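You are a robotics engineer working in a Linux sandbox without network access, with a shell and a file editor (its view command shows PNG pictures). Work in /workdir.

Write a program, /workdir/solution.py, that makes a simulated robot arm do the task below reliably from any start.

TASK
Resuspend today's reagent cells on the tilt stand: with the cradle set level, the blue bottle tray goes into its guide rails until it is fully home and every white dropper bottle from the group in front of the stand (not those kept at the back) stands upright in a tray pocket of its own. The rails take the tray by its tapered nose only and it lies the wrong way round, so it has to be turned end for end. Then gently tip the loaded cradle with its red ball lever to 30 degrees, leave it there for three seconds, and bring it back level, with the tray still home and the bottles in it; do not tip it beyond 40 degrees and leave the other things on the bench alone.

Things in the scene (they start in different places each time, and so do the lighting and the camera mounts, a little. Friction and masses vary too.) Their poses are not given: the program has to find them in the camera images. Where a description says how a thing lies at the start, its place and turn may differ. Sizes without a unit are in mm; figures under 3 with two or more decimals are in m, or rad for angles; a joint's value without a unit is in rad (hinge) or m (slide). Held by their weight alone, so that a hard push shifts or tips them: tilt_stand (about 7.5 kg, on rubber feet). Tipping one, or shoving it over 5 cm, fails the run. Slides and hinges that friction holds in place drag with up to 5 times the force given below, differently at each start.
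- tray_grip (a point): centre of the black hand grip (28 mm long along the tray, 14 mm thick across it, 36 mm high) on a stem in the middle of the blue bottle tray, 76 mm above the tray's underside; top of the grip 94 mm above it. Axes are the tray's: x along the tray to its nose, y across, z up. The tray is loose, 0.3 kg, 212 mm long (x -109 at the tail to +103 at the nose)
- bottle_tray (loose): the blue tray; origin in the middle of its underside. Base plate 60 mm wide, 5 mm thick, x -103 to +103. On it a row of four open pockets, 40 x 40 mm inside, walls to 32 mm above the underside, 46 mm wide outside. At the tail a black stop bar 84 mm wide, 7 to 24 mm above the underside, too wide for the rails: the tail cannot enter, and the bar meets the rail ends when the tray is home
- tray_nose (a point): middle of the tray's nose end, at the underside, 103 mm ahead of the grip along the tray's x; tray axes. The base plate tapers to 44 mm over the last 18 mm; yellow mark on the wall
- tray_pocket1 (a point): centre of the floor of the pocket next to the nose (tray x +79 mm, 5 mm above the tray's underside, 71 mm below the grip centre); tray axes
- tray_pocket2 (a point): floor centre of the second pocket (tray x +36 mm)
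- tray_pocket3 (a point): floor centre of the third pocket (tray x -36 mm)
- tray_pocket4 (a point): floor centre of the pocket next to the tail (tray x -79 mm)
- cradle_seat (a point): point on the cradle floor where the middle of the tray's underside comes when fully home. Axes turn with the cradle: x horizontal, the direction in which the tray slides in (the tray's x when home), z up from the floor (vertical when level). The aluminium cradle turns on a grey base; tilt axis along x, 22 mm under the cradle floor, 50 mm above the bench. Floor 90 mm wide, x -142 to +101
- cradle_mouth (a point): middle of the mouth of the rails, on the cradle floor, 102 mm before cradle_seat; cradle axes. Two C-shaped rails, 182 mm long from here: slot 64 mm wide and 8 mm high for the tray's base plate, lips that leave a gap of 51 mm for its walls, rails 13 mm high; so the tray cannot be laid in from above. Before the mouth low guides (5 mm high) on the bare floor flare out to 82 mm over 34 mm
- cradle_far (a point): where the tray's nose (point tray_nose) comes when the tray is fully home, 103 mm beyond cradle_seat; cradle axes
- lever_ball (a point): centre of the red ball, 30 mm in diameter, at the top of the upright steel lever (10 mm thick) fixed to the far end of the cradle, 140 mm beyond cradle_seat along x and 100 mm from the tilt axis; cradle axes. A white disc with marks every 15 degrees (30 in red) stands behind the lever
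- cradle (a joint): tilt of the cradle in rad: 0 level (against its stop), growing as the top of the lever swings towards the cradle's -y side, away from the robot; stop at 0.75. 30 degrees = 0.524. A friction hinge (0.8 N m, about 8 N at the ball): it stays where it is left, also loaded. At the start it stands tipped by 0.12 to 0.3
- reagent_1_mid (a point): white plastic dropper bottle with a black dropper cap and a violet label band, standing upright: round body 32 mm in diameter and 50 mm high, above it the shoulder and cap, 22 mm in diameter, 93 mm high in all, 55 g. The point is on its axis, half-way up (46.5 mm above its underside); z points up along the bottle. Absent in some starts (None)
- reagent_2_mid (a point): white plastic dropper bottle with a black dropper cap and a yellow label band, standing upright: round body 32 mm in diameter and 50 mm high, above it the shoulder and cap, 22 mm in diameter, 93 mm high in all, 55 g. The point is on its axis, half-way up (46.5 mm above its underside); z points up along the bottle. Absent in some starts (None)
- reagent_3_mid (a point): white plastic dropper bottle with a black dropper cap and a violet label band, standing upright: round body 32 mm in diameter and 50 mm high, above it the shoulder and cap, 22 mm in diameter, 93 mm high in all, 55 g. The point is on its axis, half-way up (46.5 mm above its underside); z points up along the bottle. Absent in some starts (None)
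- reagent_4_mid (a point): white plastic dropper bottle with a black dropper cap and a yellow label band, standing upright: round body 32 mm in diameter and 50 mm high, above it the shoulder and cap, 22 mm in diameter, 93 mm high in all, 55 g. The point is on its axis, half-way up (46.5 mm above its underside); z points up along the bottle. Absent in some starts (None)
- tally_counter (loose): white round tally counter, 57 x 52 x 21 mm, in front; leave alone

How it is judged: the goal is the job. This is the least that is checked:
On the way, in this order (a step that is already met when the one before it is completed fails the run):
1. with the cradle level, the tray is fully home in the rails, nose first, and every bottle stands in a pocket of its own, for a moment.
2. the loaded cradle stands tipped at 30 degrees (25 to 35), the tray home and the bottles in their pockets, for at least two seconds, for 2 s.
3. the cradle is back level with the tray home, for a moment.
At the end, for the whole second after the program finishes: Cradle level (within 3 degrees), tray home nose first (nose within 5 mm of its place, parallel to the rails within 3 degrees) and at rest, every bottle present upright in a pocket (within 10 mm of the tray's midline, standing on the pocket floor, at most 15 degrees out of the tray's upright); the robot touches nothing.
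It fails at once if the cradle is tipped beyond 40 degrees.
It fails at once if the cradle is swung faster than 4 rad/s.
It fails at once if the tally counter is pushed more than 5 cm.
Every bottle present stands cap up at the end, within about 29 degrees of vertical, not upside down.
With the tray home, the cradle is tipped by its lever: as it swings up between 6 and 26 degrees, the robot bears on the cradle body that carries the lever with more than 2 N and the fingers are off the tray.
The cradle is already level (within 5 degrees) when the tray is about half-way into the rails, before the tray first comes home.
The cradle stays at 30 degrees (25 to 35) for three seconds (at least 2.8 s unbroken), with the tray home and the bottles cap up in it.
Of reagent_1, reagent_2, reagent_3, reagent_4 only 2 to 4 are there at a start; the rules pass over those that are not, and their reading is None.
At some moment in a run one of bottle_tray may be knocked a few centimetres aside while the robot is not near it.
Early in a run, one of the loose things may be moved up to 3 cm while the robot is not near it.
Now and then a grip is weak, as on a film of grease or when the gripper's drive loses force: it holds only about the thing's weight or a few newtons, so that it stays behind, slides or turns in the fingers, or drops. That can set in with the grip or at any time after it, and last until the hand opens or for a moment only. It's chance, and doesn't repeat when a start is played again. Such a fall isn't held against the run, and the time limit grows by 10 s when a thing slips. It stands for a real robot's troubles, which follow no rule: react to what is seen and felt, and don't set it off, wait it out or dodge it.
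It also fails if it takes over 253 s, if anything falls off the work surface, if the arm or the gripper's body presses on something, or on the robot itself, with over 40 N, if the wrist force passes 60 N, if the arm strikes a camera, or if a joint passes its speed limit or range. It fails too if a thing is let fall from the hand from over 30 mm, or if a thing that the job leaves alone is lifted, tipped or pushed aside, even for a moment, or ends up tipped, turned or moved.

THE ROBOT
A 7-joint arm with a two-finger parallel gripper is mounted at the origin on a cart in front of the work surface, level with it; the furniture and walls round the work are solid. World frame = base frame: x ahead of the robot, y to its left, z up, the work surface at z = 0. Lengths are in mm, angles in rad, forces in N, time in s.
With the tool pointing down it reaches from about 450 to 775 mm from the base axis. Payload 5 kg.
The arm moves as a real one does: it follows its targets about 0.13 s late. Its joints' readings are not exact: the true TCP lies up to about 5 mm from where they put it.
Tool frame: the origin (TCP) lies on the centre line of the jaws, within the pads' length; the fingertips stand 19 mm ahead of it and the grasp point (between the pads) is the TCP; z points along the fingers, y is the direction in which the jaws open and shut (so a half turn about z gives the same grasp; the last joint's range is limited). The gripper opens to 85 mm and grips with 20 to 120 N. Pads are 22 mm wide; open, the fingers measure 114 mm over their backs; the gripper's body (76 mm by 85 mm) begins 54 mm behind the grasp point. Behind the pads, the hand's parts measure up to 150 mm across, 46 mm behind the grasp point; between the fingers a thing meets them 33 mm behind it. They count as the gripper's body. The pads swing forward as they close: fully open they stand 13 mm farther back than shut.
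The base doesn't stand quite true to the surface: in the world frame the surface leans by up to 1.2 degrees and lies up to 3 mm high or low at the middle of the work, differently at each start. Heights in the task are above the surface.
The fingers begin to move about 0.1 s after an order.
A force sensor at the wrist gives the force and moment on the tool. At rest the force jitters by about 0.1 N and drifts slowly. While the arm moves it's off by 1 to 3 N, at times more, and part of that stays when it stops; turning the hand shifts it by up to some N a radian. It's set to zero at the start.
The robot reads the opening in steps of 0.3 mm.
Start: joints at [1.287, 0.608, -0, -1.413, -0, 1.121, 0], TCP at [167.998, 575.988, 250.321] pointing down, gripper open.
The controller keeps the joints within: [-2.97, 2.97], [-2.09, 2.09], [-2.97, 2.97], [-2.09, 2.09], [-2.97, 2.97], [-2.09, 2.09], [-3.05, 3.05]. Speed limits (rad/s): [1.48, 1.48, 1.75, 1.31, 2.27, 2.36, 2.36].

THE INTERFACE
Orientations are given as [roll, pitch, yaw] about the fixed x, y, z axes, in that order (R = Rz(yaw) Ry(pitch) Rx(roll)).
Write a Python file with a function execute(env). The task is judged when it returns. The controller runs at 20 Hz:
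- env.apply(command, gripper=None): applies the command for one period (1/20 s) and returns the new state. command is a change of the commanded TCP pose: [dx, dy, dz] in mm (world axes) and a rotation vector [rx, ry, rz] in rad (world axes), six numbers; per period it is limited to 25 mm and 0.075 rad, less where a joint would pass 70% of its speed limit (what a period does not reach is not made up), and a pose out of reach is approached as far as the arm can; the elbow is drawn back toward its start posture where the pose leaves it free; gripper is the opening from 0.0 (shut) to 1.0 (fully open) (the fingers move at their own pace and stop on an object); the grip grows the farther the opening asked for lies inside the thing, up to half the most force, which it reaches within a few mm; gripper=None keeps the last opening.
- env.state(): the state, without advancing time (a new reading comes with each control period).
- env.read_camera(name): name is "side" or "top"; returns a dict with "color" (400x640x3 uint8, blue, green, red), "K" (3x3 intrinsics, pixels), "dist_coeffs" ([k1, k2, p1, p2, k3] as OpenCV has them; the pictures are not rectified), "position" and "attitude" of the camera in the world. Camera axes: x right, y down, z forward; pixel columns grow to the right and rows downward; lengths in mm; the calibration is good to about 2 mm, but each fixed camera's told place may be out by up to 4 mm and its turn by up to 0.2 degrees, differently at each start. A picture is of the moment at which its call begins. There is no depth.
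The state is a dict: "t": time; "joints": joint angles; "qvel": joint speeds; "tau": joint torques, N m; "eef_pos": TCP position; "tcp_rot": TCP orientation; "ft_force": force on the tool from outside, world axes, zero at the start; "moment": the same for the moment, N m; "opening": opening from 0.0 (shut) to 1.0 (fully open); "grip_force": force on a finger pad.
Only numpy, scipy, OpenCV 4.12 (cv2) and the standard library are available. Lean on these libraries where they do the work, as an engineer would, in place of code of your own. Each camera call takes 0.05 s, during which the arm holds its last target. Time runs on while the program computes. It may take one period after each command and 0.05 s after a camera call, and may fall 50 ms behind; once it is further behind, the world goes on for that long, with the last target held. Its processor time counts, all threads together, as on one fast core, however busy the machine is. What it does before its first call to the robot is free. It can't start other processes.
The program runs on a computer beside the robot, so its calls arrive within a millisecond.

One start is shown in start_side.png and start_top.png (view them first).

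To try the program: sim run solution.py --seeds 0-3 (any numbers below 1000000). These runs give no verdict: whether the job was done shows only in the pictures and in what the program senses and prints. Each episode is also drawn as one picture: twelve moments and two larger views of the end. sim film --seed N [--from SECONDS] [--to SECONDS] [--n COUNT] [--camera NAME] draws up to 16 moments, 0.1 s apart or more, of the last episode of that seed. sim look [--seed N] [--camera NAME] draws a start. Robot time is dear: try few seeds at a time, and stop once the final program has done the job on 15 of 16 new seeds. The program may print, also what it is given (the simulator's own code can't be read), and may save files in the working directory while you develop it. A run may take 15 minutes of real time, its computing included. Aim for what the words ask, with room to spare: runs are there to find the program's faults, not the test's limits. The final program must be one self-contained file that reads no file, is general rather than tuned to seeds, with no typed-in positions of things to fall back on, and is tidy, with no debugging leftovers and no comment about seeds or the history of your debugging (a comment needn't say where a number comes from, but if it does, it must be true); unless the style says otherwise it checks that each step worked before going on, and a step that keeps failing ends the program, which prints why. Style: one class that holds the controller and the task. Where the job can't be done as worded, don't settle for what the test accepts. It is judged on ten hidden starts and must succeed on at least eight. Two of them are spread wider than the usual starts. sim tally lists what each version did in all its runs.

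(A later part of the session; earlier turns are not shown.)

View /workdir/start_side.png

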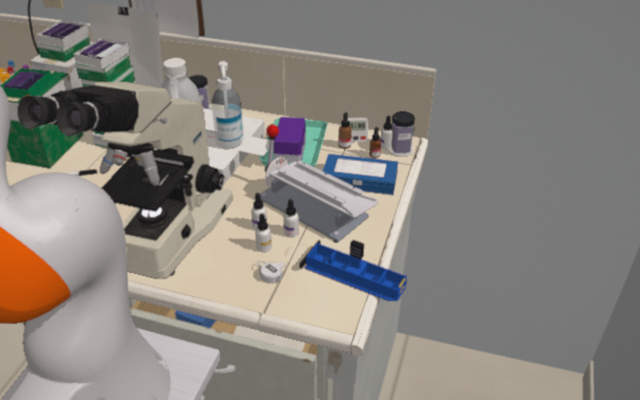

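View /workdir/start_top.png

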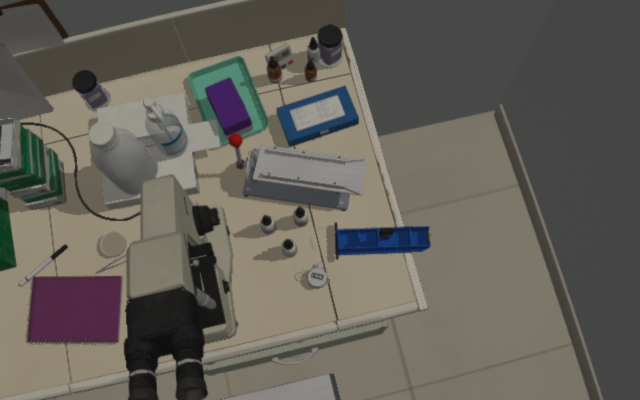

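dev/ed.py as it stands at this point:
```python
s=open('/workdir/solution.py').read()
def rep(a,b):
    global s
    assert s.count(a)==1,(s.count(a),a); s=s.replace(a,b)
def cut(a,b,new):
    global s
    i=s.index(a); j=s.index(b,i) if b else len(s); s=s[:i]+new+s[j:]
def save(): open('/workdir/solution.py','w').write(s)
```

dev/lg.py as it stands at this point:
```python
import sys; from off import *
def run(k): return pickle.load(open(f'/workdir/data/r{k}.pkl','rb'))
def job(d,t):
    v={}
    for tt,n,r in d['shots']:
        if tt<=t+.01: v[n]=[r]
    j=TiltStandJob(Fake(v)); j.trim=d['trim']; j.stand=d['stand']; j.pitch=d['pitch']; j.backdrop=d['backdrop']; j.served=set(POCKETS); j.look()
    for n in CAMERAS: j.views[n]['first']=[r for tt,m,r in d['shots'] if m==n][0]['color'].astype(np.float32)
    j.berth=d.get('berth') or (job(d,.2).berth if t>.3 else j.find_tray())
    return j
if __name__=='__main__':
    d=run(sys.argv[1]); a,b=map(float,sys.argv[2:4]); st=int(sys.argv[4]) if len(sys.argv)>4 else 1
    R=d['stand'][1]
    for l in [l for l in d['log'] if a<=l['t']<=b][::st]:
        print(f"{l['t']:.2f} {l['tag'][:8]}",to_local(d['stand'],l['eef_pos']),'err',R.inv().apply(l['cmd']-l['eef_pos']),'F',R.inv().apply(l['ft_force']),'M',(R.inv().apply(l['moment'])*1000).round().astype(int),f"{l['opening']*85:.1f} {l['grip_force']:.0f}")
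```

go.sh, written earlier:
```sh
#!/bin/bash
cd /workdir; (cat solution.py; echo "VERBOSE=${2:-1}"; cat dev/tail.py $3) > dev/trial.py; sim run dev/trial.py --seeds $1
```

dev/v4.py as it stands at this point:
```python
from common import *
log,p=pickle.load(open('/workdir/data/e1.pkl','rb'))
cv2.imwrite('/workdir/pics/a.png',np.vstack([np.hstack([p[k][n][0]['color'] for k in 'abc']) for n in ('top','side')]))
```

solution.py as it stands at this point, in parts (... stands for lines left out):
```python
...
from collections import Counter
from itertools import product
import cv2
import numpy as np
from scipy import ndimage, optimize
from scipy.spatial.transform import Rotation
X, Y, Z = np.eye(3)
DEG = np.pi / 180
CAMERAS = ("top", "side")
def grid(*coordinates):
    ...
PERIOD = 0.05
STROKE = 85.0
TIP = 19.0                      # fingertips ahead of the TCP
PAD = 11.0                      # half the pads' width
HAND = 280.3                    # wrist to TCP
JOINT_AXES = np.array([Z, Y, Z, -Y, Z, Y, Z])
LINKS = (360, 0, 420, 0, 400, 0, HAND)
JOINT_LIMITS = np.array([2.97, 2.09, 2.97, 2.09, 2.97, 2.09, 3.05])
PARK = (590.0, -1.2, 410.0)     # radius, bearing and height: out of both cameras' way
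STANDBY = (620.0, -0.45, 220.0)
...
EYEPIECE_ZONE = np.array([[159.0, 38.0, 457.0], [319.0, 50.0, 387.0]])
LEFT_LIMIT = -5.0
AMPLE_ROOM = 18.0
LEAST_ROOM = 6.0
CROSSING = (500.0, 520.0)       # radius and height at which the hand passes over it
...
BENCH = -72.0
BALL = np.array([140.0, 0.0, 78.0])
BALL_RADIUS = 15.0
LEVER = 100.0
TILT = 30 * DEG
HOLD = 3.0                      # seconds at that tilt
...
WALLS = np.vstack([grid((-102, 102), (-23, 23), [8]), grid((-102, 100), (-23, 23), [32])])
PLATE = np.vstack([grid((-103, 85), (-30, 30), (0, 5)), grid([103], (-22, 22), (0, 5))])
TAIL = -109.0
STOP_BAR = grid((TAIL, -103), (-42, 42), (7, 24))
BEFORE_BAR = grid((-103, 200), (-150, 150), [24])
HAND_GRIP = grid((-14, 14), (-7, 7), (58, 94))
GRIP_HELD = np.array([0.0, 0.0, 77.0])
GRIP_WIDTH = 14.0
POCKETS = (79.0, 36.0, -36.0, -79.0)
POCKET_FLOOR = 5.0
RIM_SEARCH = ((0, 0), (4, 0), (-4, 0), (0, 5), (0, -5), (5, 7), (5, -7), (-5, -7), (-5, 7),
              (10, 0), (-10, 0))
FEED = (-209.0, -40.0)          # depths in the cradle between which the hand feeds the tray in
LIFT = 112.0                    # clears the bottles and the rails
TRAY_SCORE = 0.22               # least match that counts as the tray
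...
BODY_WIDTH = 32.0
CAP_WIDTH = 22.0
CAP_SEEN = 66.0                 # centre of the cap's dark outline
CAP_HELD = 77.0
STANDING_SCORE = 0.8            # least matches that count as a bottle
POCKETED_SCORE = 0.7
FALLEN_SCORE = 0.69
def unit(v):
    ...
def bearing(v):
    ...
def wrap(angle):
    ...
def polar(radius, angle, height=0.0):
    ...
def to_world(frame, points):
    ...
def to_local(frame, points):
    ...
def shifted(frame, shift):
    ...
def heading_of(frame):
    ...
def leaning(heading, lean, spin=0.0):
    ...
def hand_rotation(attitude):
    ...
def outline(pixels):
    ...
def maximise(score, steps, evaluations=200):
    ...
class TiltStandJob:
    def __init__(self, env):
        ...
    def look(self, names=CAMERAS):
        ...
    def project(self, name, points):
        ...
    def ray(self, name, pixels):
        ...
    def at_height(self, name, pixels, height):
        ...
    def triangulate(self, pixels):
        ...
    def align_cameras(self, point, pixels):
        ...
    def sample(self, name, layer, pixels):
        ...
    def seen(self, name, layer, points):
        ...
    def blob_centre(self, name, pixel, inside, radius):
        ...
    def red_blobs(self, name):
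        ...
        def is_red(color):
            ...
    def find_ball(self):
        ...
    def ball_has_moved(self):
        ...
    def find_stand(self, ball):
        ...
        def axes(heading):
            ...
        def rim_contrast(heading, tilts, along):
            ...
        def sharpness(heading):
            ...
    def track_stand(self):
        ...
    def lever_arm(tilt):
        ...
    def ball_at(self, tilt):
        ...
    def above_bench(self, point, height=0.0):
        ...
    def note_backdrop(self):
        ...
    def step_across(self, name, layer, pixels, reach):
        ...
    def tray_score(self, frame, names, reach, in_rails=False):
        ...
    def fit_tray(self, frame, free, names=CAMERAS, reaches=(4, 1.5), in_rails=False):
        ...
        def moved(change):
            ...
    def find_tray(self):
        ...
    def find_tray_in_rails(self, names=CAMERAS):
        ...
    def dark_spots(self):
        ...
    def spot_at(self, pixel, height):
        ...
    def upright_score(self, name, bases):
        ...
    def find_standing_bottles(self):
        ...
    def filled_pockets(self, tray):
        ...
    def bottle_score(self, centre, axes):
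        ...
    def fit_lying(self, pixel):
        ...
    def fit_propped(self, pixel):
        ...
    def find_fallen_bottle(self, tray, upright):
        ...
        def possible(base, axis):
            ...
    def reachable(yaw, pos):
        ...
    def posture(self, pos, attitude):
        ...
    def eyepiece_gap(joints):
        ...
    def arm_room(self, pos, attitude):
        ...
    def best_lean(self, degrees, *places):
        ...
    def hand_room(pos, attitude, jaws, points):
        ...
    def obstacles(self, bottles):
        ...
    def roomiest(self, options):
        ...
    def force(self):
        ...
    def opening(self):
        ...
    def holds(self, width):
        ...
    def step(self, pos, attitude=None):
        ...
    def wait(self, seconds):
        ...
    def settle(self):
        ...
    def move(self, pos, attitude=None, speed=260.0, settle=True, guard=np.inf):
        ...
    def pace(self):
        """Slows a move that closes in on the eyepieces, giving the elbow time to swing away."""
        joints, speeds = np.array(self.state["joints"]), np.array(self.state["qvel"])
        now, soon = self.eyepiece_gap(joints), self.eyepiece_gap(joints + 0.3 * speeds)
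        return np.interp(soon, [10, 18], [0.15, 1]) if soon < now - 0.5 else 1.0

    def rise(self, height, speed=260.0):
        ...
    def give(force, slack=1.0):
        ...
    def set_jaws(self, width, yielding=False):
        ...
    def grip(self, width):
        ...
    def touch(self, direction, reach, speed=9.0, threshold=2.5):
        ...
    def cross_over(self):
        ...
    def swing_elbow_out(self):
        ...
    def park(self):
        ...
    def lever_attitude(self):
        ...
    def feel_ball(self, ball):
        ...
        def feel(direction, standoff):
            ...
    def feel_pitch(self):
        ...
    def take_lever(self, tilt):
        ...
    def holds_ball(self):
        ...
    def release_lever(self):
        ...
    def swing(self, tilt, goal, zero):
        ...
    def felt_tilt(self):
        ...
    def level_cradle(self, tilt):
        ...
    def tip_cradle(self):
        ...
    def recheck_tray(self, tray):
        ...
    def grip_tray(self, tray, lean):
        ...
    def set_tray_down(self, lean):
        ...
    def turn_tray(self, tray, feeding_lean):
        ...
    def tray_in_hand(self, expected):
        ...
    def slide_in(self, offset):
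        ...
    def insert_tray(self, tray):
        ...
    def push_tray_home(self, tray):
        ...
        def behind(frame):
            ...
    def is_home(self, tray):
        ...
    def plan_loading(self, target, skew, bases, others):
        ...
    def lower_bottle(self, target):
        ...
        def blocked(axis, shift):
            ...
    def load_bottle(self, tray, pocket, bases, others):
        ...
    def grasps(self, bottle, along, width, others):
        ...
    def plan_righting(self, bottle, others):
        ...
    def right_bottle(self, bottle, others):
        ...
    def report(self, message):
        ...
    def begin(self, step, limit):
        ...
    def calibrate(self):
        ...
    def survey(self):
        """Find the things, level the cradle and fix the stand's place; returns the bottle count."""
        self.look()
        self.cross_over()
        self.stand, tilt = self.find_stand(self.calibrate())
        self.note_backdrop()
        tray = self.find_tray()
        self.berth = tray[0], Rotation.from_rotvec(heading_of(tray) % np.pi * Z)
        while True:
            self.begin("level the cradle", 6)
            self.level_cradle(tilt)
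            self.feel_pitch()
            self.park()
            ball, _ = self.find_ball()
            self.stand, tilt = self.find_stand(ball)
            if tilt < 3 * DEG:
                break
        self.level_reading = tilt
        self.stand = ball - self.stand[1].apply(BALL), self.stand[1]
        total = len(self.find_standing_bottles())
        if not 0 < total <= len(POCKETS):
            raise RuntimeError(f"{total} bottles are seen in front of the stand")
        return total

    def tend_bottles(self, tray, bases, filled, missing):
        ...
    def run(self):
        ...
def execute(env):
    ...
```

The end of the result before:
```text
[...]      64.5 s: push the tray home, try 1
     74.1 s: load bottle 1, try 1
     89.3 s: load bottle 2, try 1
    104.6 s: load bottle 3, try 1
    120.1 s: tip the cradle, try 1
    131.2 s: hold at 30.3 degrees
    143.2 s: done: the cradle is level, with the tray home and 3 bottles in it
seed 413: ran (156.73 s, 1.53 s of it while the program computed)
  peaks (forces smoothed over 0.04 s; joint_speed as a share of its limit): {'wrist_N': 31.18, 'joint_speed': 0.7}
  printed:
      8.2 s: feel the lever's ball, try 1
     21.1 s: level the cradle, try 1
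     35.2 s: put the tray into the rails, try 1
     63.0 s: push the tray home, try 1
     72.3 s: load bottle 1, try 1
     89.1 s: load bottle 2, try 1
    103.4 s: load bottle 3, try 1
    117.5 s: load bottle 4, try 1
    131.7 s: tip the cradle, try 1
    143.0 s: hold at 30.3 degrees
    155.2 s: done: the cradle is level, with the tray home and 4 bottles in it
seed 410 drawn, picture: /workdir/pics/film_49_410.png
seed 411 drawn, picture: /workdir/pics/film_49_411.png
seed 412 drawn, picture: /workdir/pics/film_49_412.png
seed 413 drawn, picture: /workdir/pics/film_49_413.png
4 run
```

```bash
cd /workdir && cat > dev/ends.py <<'E'
import cv2,numpy as np,sys,glob,os
T=[]
for s in sys.argv[1:]:
    im=cv2.imread(max(glob.glob(f'/workdir/pics/film_*_{s}.png'),key=os.path.getmtime))
    r=lambda a:cv2.resize(a,(460,400),interpolation=cv2.INTER_CUBIC)
    t=np.vstack([r(im[45:180,70:225]),r(im[730:1040,70:425]),r(im[775:1035,730:1030])]); cv2.putText(t,s,(4,24),0,.9,(0,255,255),2); T.append(t)
cv2.imwrite('/workdir/pics/a.png',np.hstack(T))
E
python3 dev/ends.py 410 411 412 413; sim film --seed 413 --from 77 --to 87 --n 12 --camera side
```

View /workdir/pics/a.png

```text
picture: /workdir/pics/part_4_413.png
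```

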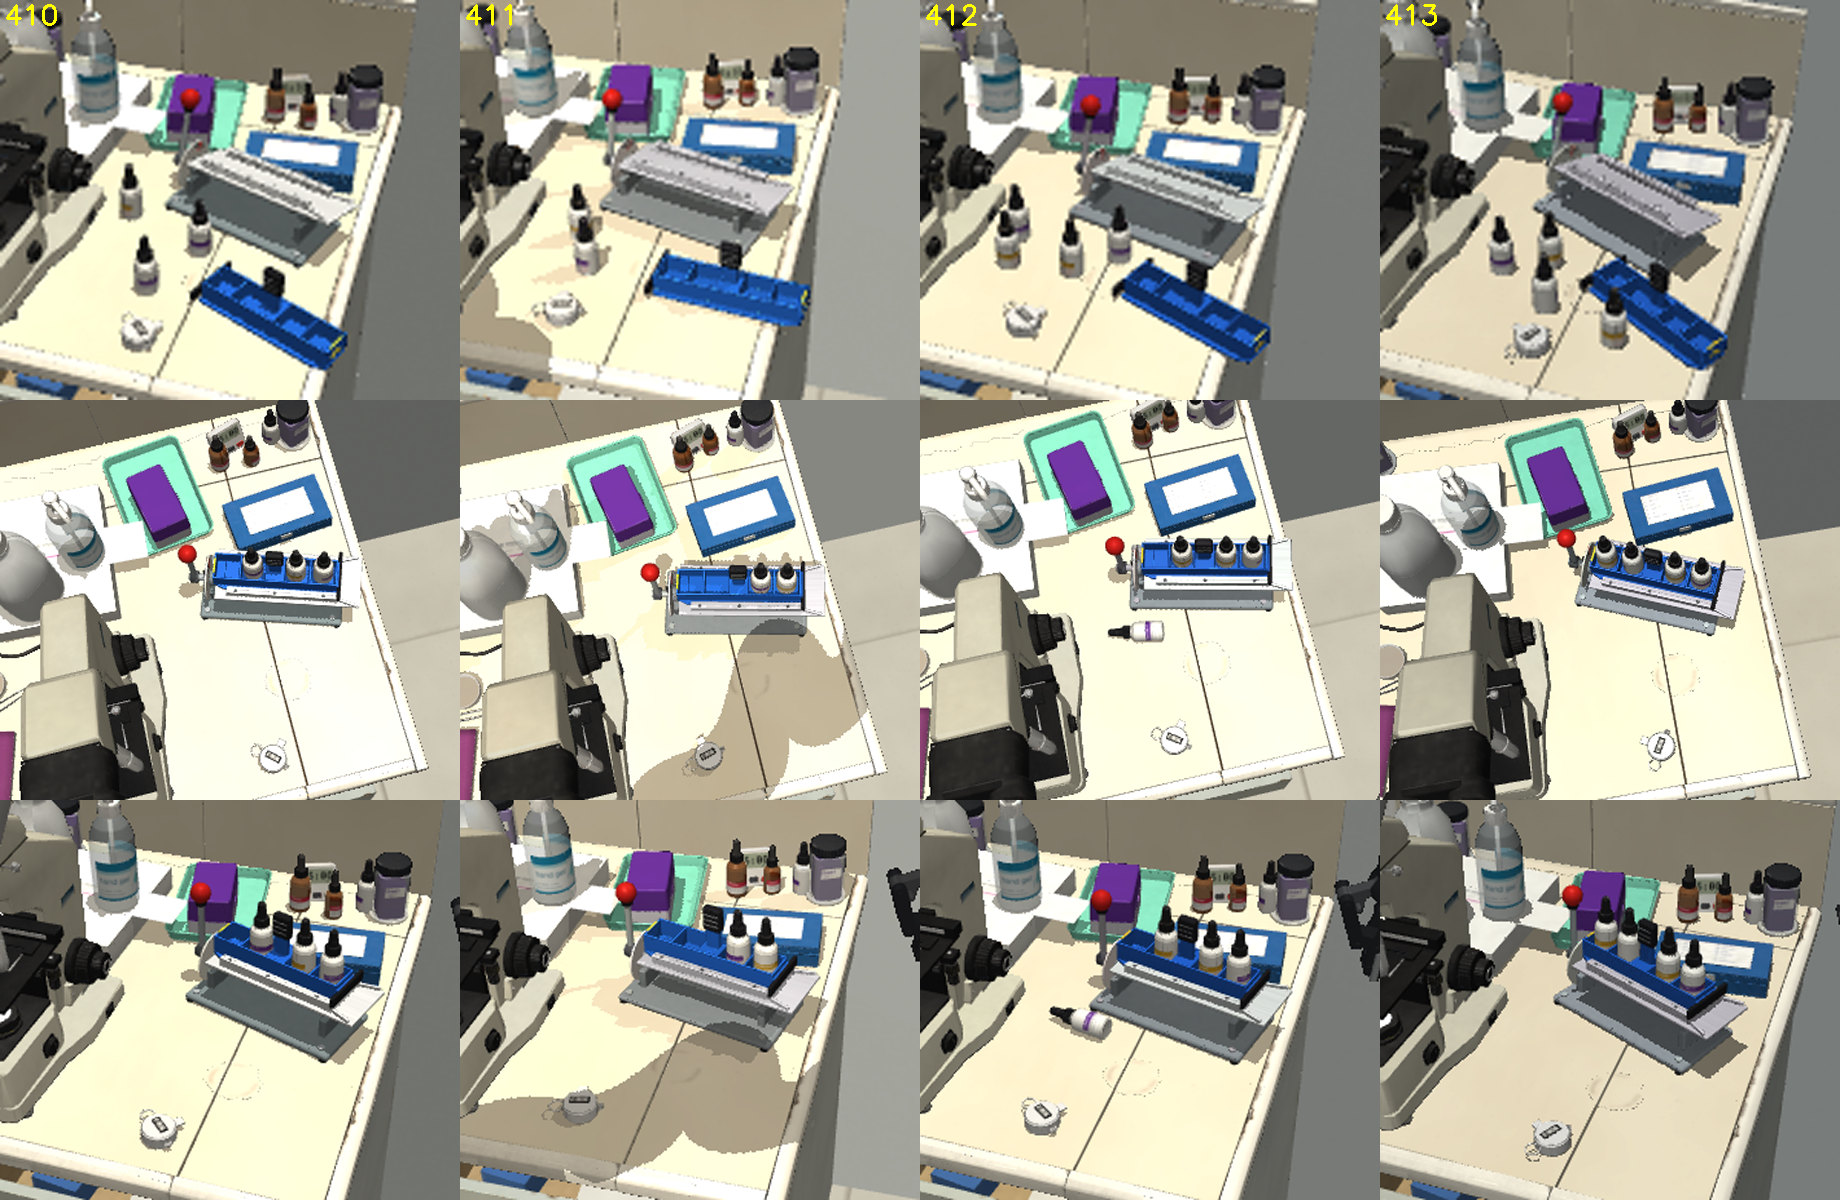

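```bash
cd /workdir && p=$(sim film --seed 412 --from 0 --to 36 --n 16 --camera side | sed 's/picture: //'); cp $p pics/a.png
```

View /workdir/pics/a.png

View /workdir/pics/part_4_413.png

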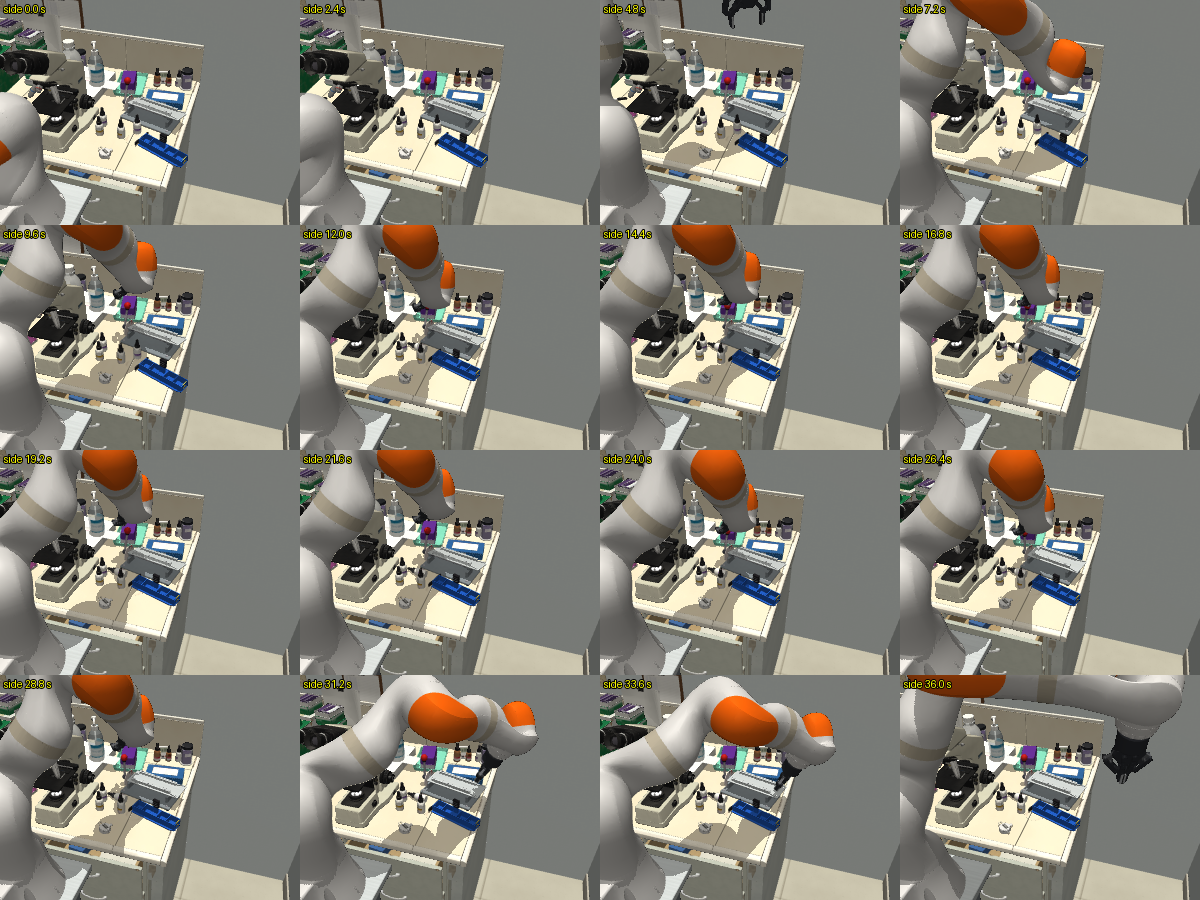

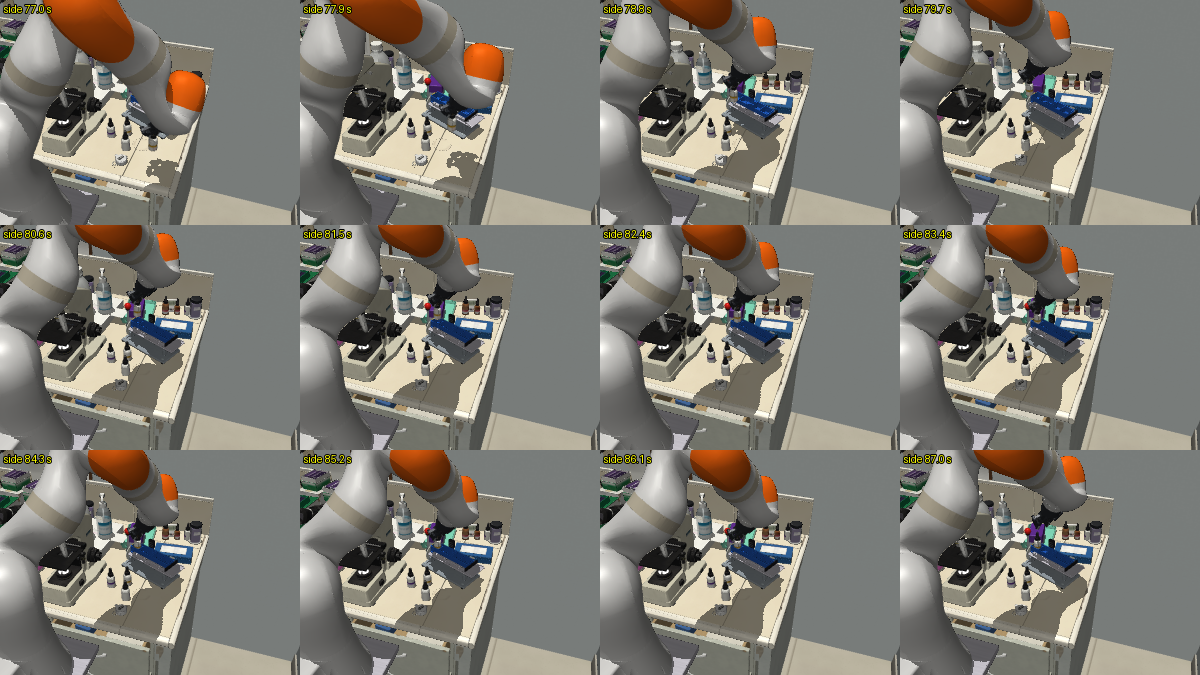

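```bash
cd /workdir/dev && python3 - <<'E'
from ed import *
rep('''% np.pi * Z)
        while True:
''','''% np.pi * Z)
        total = len(self.find_standing_bottles())
        while True:
''')
rep('''        total = len(self.find_standing_bottles())
        if not 0 <''','''        total = max(total, len(self.find_standing_bottles()))
        if not 0 <''')
save()
E
./go.sh 412 1 | grep -v "find_ball\|find_tray_in\|filled_p\|felt_tilt"
```

```text
seed 412: ran (209.47 s, 4.22 s of it while the program computed)
  peaks (forces smoothed over 0.04 s; joint_speed as a share of its limit): {'wrist_N': 24.24, 'joint_speed': 0.7}
  printed:
      8.2 s: feel the lever's ball, try 1
     21.0 s: level the cradle, try 1
     35.9 s: put the tray into the rails, try 1
     64.4 s: push the tray home, try 1
     74.0 s: load bottle 1, try 1
     89.5 s: load bottle 2, try 1
    105.6 s: load bottle 3, try 1
    121.4 s: stand a fallen bottle up, try 1
    148.7 s: stand a fallen bottle up, try 2
    170.6 s: load bottle 4, try 1
    184.8 s: tip the cradle, try 1
    195.8 s: hold at 30.3 degrees
    id 18340 mingap (np.float64(3.2), 137.4, 'right_bottle') {"feel the lever's ball": 1, 'level the cradle': 1, 'put the tray into the rails': 1, 'push the tray home': 1, 'load bottle 1': 1, 'load bottle 2': 1, 'load bottle 3': 1, 'stand a fallen bottle up': 2, 'load bottle 4': 1, 'tip the cradle': 1}
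    8.2-8.2 find_stand -> (F([ 581.  -251.9   75.4] [76.4  0.   0. ] loc), 0.260)
    8.2-8.2 lever_attitude -> [0.6 0.4 0.9]
    11.2-13.1 touch -> [ 629.4 -112.6  147.7] | Fmax 6 open 64.1 grip 0 loc[146.8 -14.2  72.3]
    14.6-17.5 touch -> [ 625.  -135.5  172.7] | Fmax 13 open -0.0 grip 1 loc[123.5 -15.4  97.3]
    18.4-20.7 touch -> [ 652.4 -108.5  169.1] | Fmax 6 open 0.0 grip 0 loc[156.2 -35.6  93.7]
    4.5-21.0 calibrate -> [ 644.1 -122.3  147.8] | Fmax 13 open 0.0 grip 0
    21.0-21.0 find_stand -> (F([ 586.1 -252.3   73.2] [76.4  0.   0. ] loc[ 0.8 -5.  -2.2]), 0.260)
    21.0-21.0 find_tray -> F([ 401.3 -347.5   -3. ] [-111.8    0.5    0. ] loc[-136.1  157.1  -76.2])
    21.0-21.0 find_standing_bottles -> ([ 488.5 -214.6   -1. ], [492.8 -59.6  -1.7], [ 442.2 -160.8   -2.2], [433.6 -69.5  -2.8])
    21.0-21.0 lever_attitude -> [0.6 0.4 0.9]
    21.0-23.7 take_lever -> [ 0.   0.4 -0.2] | Fmax 13 open 28.1 grip 25
    23.7-27.7 swing -> True | Fmax 25 open 28.1 grip 25
    21.0-28.9 level_cradle -> None | Fmax 25 open 39.9 grip 0
    31.5-33.4 touch -> [ 557.1 -371.8   91.3] | Fmax 9 open 0.0 grip 0 loc[-123.1   -0.    18.1]
    28.9-33.4 feel_pitch -> None | Fmax 9 open 0.0 grip 0
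    35.9-35.9 find_stand -> (F([ 586.2 -251.1   71.1] [76.6 -0.8  0. ] loc[ 1.2  0.1 -2.1]), 0.005)
    35.9-35.9 find_standing_bottles -> ([491.9 -59.8   1.3], [432.6 -69.8   0.9], [ 441.8 -160.8   -0.3])
    35.9-35.9 find_standing_bottles -> ([491.9 -59.8   1.3], [432.6 -69.8   0.9], [ 441.8 -160.8   -0.3])
    35.9-35.9 find_tray -> F([ 448.2 -306.    -2.2] [-108.7    0.7    0. ] loc[-86.3 122.1 -72. ])
    35.9-43.5 grip_tray -> True | Fmax 3 open 13.3 grip 61
    47.7-47.7 tray_in_hand -> True
    48.9-49.9 touch -> [ 401.2 -347.5   76.2] | Fmax 6 open 13.3 grip 60 loc[-136.4  158.2    7.1]
    44.4-50.3 set_tray_down -> True | Fmax 6 open 34.0 grip 0
    35.9-52.0 turn_tray -> F([ 401.4 -347.5   -3. ] [68.1  0.   0. ] loc[-137.5  158.1  -72.1]) | Fmax 10 open 13.3 grip 59
    54.6-54.6 tray_in_hand -> True
    55.2-56.7 touch -> [ 538.1 -455.7  144.9] | Fmax 6 open 13.3 grip 59 loc[-209.2    0.    76.7]
    55.2-61.4 slide_in -> True | Fmax 6 open 13.3 grip 58
    35.9-61.4 insert_tray -> None | Fmax 10 open 13.3 grip 58
    64.4-64.4 find_standing_bottles -> ([491.9 -59.9   1.3], [432.7 -69.8   0.9], [ 441.7 -160.8   -0.3])
    67.9-69.9 touch -> None | Fmax 1 open 0.0 grip 0
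    69.9-71.2 touch -> [ 557.7 -373.5   98.1] | Fmax 14 open 0.0 grip 0 loc[-125.3   -0.    28.8]
    64.4-71.4 push_tray_home -> None | Fmax 14 open 0.0 grip 0
    74.0-74.0 find_standing_bottles -> ([432.6 -69.8   0.9], [491.9 -59.8   1.3], [ 441.8 -160.9   -0.3])
    74.0-74.0 find_fallen_bottle -> ([ 503.2 -158.1   17. ], [0.2 1.  0. ])
    74.0-74.0 plan_loading -> ([ 441.8 -160.9   -0.3], [0.3 0.5 1.1], [0.3 0.5 1. ])
    81.8-85.3 touch -> None | Fmax 1 open 20.7 grip 59
    85.3-86.2 touch -> [ 604.3 -173.3  153.8] | Fmax 13 open 20.7 grip 59 loc[81.   0.9 81.6]
    81.8-86.2 lower_bottle -> True | Fmax 13 open 20.7 grip 59
    74.0-86.2 load_bottle -> None | Fmax 13 open 20.7 grip 59
    89.5-89.5 find_standing_bottles -> ([432.6 -69.8   0.9], [491.9 -59.8   1.3])
    89.5-89.5 find_fallen_bottle -> ([ 509.7 -161.7   17. ], [0.1 1.  0. ])
    89.5-89.5 plan_loading -> ([432.6 -69.8   0.9], [0.1 0.6 1.4], [0.1 0.6 1.3])
    98.1-101.6 touch -> None | Fmax 1 open 20.7 grip 59
    101.6-102.4 touch -> [ 593.9 -215.1  153.5] | Fmax 11 open 20.7 grip 59 loc[38.   1.4 81.9]
    98.1-102.4 lower_bottle -> True | Fmax 11 open 20.7 grip 59
    89.5-102.4 load_bottle -> None | Fmax 11 open 20.7 grip 59
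    105.6-105.6 find_standing_bottles -> ([491.9 -59.8   1.3])
    105.6-105.6 find_fallen_bottle -> ([ 509.3 -161.2   17. ], [0.1 1.  0. ])
    105.6-105.6 plan_loading -> ([491.9 -59.8   1.3], [0.2 0.6 1.3], [0.1 0.6 1.3])
    114.1-117.6 touch -> None | Fmax 1 open 20.7 grip 59
    117.6-118.4 touch -> [ 577.6 -285.2  152.8] | Fmax 10 open 20.7 grip 59 loc[-34.    1.1  82.2]
    114.1-118.4 lower_bottle -> True | Fmax 10 open 20.7 grip 59
    105.6-118.4 load_bottle -> None | Fmax 10 open 20.7 grip 59
    121.4-121.4 find_standing_bottles -> ()
    121.4-121.4 find_fallen_bottle -> ([ 509.4 -160.9   17. ], [0.1 1.  0. ])
    121.4-121.4 plan_righting -> (32.000, ([ 510.4 -130.8   28.1], [0.3 0.2 1.5]), ([ 401.3 -347.5   24.2], [-0.3  0.1 -2.4]))
    125.9-129.7 touch -> None | Fmax 1 open 44.9 grip 0
    139.2-142.5 touch -> [ 401.2 -347.4   25.8] | Fmax 9 open 29.9 grip 60 loc[-137.1  158.2  -43.4]
    121.4-142.5 right_bottle -> None | Fmax 10 open 29.9 grip 60
    148.7-148.7 find_standing_bottles -> ()
    148.7-148.7 find_fallen_bottle -> ([ 418.9 -322.5   12.7], [-0.8 -0.7  0. ])
    148.7-148.7 plan_righting -> (22.000, ([ 363.1 -371.    19.8], [ 0.5  0.5 -2.5]), ([ 401.3 -347.5   71. ], [0.4 0.7 1. ]))
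    154.1-157.9 touch -> None | Fmax 1 open 34.9 grip 0
    164.4-167.9 touch -> [ 401.3 -347.5   71. ] | Fmax 14 open 20.4 grip 59 loc[-136.5  158.2    1.9]
    148.7-167.9 right_bottle -> None | Fmax 14 open 20.4 grip 59
    170.6-170.6 find_standing_bottles -> ([ 403.4 -341.    -2.9])
    170.6-170.6 plan_loading -> ([ 403.4 -341.    -2.9], [0.4 0.4 0.7], [0.1 0.6 1.3])
    177.5-181.0 touch -> None | Fmax 1 open 20.7 grip 59
    181.0-182.0 touch -> [ 567.5 -327.   151.1] | Fmax 10 open 20.7 grip 59 loc[-77.1   1.2  81.1]
    177.5-182.0 lower_bottle -> True | Fmax 10 open 20.7 grip 59
    170.6-182.0 load_bottle -> None | Fmax 10 open 20.7 grip 59
    184.8-184.8 find_standing_bottles -> ()
    184.8-184.8 lever_attitude -> [0.6 0.4 0.9]
    184.8-191.0 take_lever -> [-0.2 -0.2 -0.5] | Fmax 9 open 28.1 grip 26
    191.0-195.8 swing -> True | Fmax 19 open 28.1 grip 26
    198.8-204.1 swing -> True | Fmax 23 open 28.1 grip 25
    184.8-205.3 tip_cradle -> None | Fmax 23 open 39.9 grip 0
    207.8-207.8 find_standing_bottles -> ()
    END OK
seed 412 drawn, picture: /workdir/pics/film_50_412.png
1 run
```

```bash
cd /workdir/dev && python3 - <<'E'
from lg import *
d=run(18340); j=job(d,122); np.set_printoptions(precision=2)
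for l in [l for l in d['log'] if 121<l['t']<149][::10]:
    R=Rot.from_euler('xyz',l['tcp_rot']); z=R.apply(Z); a=unit(z[:2])*np.arccos(-z[2]); yaw=bearing((Rot.from_rotvec([a[1],-a[0],0]).inv()*R).apply(X))
    print(f"{l['t']:.1f}",np.array(l['eef_pos']).round(),a,np.array(l['joints']),f"gap {j.eyepiece_gap(l['joints']):.1f} rest {j.arm_room(np.array(l['eef_pos']),np.r_[a,j.reachable(yaw,l['eef_pos'])]):.1f}")
E
```

```text
121.0 [ 245. -541.  396.] [0.19 0.11] [-1.22  0.52 -0.05 -1.19  0.24  1.48 -1.73] gap 40.9 rest 43.6
122.3 [ 215. -549.  409.] [0.2  0.08] [-1.27  0.48 -0.04 -1.21  0.23  1.48 -1.71] gap 41.8 rest 44.4
122.8 [ 290. -502.  379.] [0.21 0.09] [-1.19  0.46  0.04 -1.33  0.21  1.36 -1.74] gap 39.3 rest 40.4
123.3 [ 413. -377.  318.] [0.24 0.12] [-1.    0.42  0.18 -1.56  0.21  1.11 -1.83] gap 35.1 rest 34.2
123.8 [ 491. -222.  255.] [0.27 0.15] [-0.81  0.41  0.31 -1.77  0.2   0.83 -1.92] gap 31.8 rest 30.4
124.3 [ 510. -134.  221.] [0.29 0.17] [-0.68  0.42  0.35 -1.88  0.19  0.66 -1.96] gap 29.6 rest 28.6
124.8 [ 511. -131.  192.] [0.29 0.17] [-0.65  0.47  0.33 -1.9   0.2   0.59 -1.99] gap 27.0 rest 25.4
125.3 [ 511. -131.  114.] [0.29 0.17] [-0.64  0.62  0.32 -1.93  0.2   0.42 -2.04] gap 20.7 rest 19.4
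125.8 [ 510. -131.   65.] [0.29 0.17] [-0.64  0.73  0.31 -1.93  0.2   0.31 -2.07] gap 18.1 rest 18.1
126.3 [ 510. -131.   61.] [0.29 0.17] [-0.64  0.74  0.31 -1.93  0.2   0.3  -2.07] gap 18.0 rest 18.0
126.8 [ 510. -131.   56.] [0.29 0.17] [-0.64  0.75  0.31 -1.93  0.19  0.29 -2.07] gap 17.9 rest 18.0
127.3 [ 510. -131.   51.] [0.29 0.17] [-0.64  0.76  0.31 -1.93  0.19  0.28 -2.07] gap 17.8 rest 18.0
127.8 [ 510. -131.   46.] [0.29 0.17] [-0.64  0.78  0.31 -1.93  0.19  0.28 -2.08] gap 17.7 rest 18.0
128.3 [ 510. -131.   41.] [0.29 0.17] [-0.64  0.79  0.31 -1.92  0.19  0.27 -2.08] gap 17.6 rest 18.0
128.8 [ 510. -131.   36.] [0.29 0.17] [-0.64  0.8   0.32 -1.92  0.18  0.26 -2.08] gap 17.6 rest 18.1
129.3 [ 510. -131.   31.] [0.29 0.17] [-0.64  0.81  0.32 -1.92  0.18  0.25 -2.08] gap 17.7 rest 18.1
129.8 [ 510. -131.   28.] [0.29 0.17] [-0.64  0.82  0.32 -1.92  0.18  0.24 -2.08] gap 17.7 rest 18.2
130.3 [ 510. -131.   33.] [0.29 0.17] [-0.64  0.81  0.32 -1.92  0.18  0.25 -2.07] gap 17.8 rest 18.1
130.8 [ 511. -131.   99.] [0.29 0.17] [-0.64  0.66  0.32 -1.93  0.19  0.38 -2.04] gap 20.0 rest 18.8
131.3 [ 511. -131.  180.] [0.29 0.17] [-0.64  0.49  0.32 -1.91  0.21  0.56 -2.  ] gap 25.8 rest 24.2
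131.8 [ 510. -132.  200.] [0.28 0.17] [-0.63  0.45  0.3  -1.89  0.22  0.62 -1.98] gap 27.3 rest 26.2
132.3 [ 505. -150.  200.] [0.24 0.16] [-0.57  0.46  0.19 -1.85  0.24  0.69 -1.72] gap 25.6 rest 25.1
132.8 [ 495. -182.  200.] [0.15 0.15] [-0.47  0.49  0.02 -1.78  0.26  0.82 -1.23] gap 21.6 rest 23.2
133.3 [ 482. -217.  200.] [0.06 0.13] [-0.41  0.54 -0.13 -1.7   0.26  0.94 -0.69] gap 16.4 rest 21.2
133.8 [ 472. -238.  200.] [0.   0.12] [-0.38  0.57 -0.19 -1.65  0.25  1.01 -0.34] gap 13.2 rest 20.1
134.3 [ 465. -252.  200.] [-0.04  0.12] [-0.39  0.59 -0.21 -1.62  0.23  1.05 -0.1 ] gap 11.6 rest 19.4
134.8 [ 458. -265.  200.] [-0.07  0.11] [-0.39  0.61 -0.23 -1.59  0.21  1.09  0.14] gap 10.2 rest 18.8
135.3 [ 449. -281.  200.] [-0.12  0.11] [-0.39  0.63 -0.27 -1.55  0.19  1.14  0.42] gap 8.3 rest 18.2
135.8 [ 438. -298.  200.] [-0.17  0.1 ] [-0.39  0.66 -0.3  -1.52  0.17  1.19  0.72] gap 6.4 rest 17.6
136.3 [ 427. -314.  200.] [-0.22  0.09] [-0.39  0.69 -0.33 -1.48  0.15  1.23  1.01] gap 4.7 rest 17.1
136.8 [ 417. -327.  200.] [-0.26  0.08] [-0.4   0.71 -0.35 -1.46  0.13  1.27  1.28] gap 3.8 rest 16.8
137.3 [ 407. -340.  200.] [-0.3   0.08] [-0.41  0.73 -0.36 -1.43  0.11  1.3   1.52] gap 3.3 rest 16.5
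137.8 [ 401. -347.  200.] [-0.32  0.08] [-0.43  0.74 -0.34 -1.42  0.08  1.31  1.68] gap 4.2 rest 16.4
138.3 [ 401. -348.  157.] [-0.32  0.08] [-0.46  0.79 -0.29 -1.44  0.06  1.23  1.71] gap 4.9 rest 15.3
138.8 [ 401. -347.   79.] [-0.32  0.08] [-0.5   0.91 -0.23 -1.45  0.05  1.1   1.74] gap 6.2 rest 15.0
139.3 [ 401. -347.   49.] [-0.32  0.08] [-0.52  0.95 -0.2  -1.45  0.03  1.05  1.76] gap 8.6 rest 15.6
139.8 [ 401. -347.   45.] [-0.32  0.08] [-0.53  0.96 -0.17 -1.45  0.01  1.05  1.77] gap 10.0 rest 15.7
140.3 [ 401. -347.   41.] [-0.32  0.08] [-0.55  0.96 -0.15 -1.44 -0.01  1.04  1.79] gap 11.3 rest 15.9
140.8 [ 401. -347.   37.] [-0.32  0.08] [-0.56  0.97 -0.14 -1.44 -0.02  1.04  1.8 ] gap 12.3 rest 16.0
141.3 [ 401. -347.   33.] [-0.32  0.08] [-0.56  0.98 -0.12 -1.44 -0.04  1.03  1.8 ] gap 13.1 rest 16.1
141.8 [ 401. -347.   29.] [-0.32  0.08] [-0.57  0.98 -0.11 -1.44 -0.05  1.03  1.81] gap 13.8 rest 16.3
142.3 [ 401. -348.   26.] [-0.32  0.08] [-0.58  0.99 -0.1  -1.44 -0.05  1.02  1.82] gap 14.4 rest 16.5
142.8 [ 401. -347.   26.] [-0.32  0.08] [-0.58  0.99 -0.1  -1.44 -0.06  1.02  1.82] gap 14.8 rest 16.4
143.3 [ 401. -347.   63.] [-0.32  0.08] [-0.58  0.92 -0.09 -1.45 -0.07  1.08  1.82] gap 13.8 rest 15.3
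143.8 [ 402. -348.  199.] [-0.32  0.08] [-0.58  0.72 -0.09 -1.42 -0.08  1.31  1.8 ] gap 15.2 rest 16.4
144.3 [ 396. -357.  223.] [-0.3   0.08] [-0.62  0.68 -0.07 -1.41 -0.09  1.34  1.67] gap 18.4 rest 18.6
144.8 [ 372. -396.  256.] [-0.21  0.08] [-0.79  0.61  0.04 -1.41 -0.11  1.33  1.11] gap 27.4 rest 25.3
145.3 [ 331. -449.  304.] [-0.09  0.08] [-1.04  0.54  0.18 -1.39 -0.11  1.33  0.31] gap 36.0 rest 32.3
145.8 [ 282. -497.  351.] [0.04 0.07] [-1.3   0.5   0.32 -1.34 -0.08  1.36 -0.52] gap 43.0 rest 37.6
146.3 [ 237. -533.  391.] [0.15 0.06] [-1.48  0.49  0.39 -1.27 -0.02  1.41 -1.21] gap 48.3 rest 41.9
146.8 [ 218. -545.  405.] [0.19 0.06] [-1.53  0.49  0.38 -1.24  0.03  1.43 -1.49] gap 49.8 rest 43.8
147.3 [ 217. -546.  407.] [0.19 0.07] [-1.5   0.49  0.33 -1.23  0.05  1.44 -1.53] gap 48.9 rest 43.9
147.8 [ 216. -548.  408.] [0.19 0.07] [-1.48  0.49  0.3  -1.22  0.07  1.45 -1.56] gap 48.3 rest 44.2
148.3 [ 214. -549.  409.] [0.19 0.07] [-1.46  0.49  0.27 -1.21  0.08  1.46 -1.6 ] gap 47.8 rest 44.4
```

```bash
cd /workdir/dev && python3 - <<'E'
from ed import *
rep('''        return np.interp(soon, [10, 18], [0.15, 1]) if soon < now - 0.5 else 1.0
''','''        closing = now - soon > np.interp(now, [12, 14], [0, 0.5])
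        return np.interp(soon, [10, 18], [0.15, 1]) if closing else 1.0
''')
save()
E
cd ..; sim run solution.py --seeds 420-423; python3 dev/ends.py 420 421 422 423
```

View /workdir/pics/a.png

```text
seed 420: ran (156.71 s, 1.31 s of it while the program computed)
  peaks (forces smoothed over 0.04 s; joint_speed as a share of its limit): {'wrist_N': 21.31, 'joint_speed': 0.7}
  printed:
      8.2 s: feel the lever's ball, try 1
     21.8 s: level the cradle, try 1
     35.8 s: put the tray into the rails, try 1
     63.2 s: push the tray home, try 1
     73.0 s: load bottle 1, try 1
     87.8 s: load bottle 2, try 1
    102.4 s: load bottle 3, try 1
    116.9 s: load bottle 4, try 1
    131.6 s: tip the cradle, try 1
    142.9 s: hold at 30.0 degrees
    155.2 s: done: the cradle is level, with the tray home and 4 bottles in it
seed 421: ran (159.74 s, 1.54 s of it while the program computed)
  peaks (forces smoothed over 0.04 s; joint_speed as a share of its limit): {'wrist_N': 23.51, 'joint_speed': 0.7}
  printed:
      8.2 s: feel the lever's ball, try 1
     20.2 s: level the cradle, try 1
     34.5 s: put the tray into the rails, try 1
     64.3 s: push the tray home, try 1
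     74.2 s: load bottle 1, try 1
     89.2 s: load bottle 2, try 1
    104.6 s: load bottle 3, try 1
    119.5 s: load bottle 4, try 1
    135.0 s: tip the cradle, try 1
    146.3 s: hold at 30.5 degrees
    158.3 s: done: the cradle is level, with the tray home and 4 bottles in it
seed 422: ran (166.87 s, 1.22 s of it while the program computed)
  peaks (forces smoothed over 0.04 s; joint_speed as a share of its limit): {'wrist_N': 21.93, 'joint_speed': 0.7}
  printed:
      8.2 s: feel the lever's ball, try 1
     21.0 s: level the cradle, try 1
     34.8 s: put the tray into the rails, try 1
     62.6 s: push the tray home, try 1
     72.2 s: load bottle 1, try 1
     87.1 s: load bottle 2, try 1
    102.2 s: load bottle 3, try 1
    117.7 s: load bottle 4, try 1
    126.0 s: load bottle 4, try 2
    142.5 s: tip the cradle, try 1
    153.5 s: hold at 30.0 degrees
    165.5 s: done: the cradle is level, with the tray home and 4 bottles in it
seed 423: ran (136.91 s, 1.46 s of it while the program computed)
  peaks (forces smoothed over 0.04 s; joint_speed as a share of its limit): {'wrist_N': 23.78, 'joint_speed': 0.7}
  printed:
      8.2 s: feel the lever's ball, try 1
     21.1 s: level the cradle, try 1
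     35.6 s: put the tray into the rails, try 1
     44.9 s: put the tray into the rails, try 2
     72.8 s: push the tray home, try 1
     82.6 s: load bottle 1, try 1
     97.1 s: load bottle 2, try 1
    112.4 s: tip the cradle, try 1
    123.4 s: hold at 30.0 degrees
    135.4 s: done: the cradle is level, with the tray home and 2 bottles in it
seed 420 drawn, picture: /workdir/pics/film_54_420.png
seed 421 drawn, picture: /workdir/pics/film_54_421.png
seed 422 drawn, picture: /workdir/pics/film_54_422.png
seed 423 drawn, picture: /workdir/pics/film_54_423.png
4 run
```

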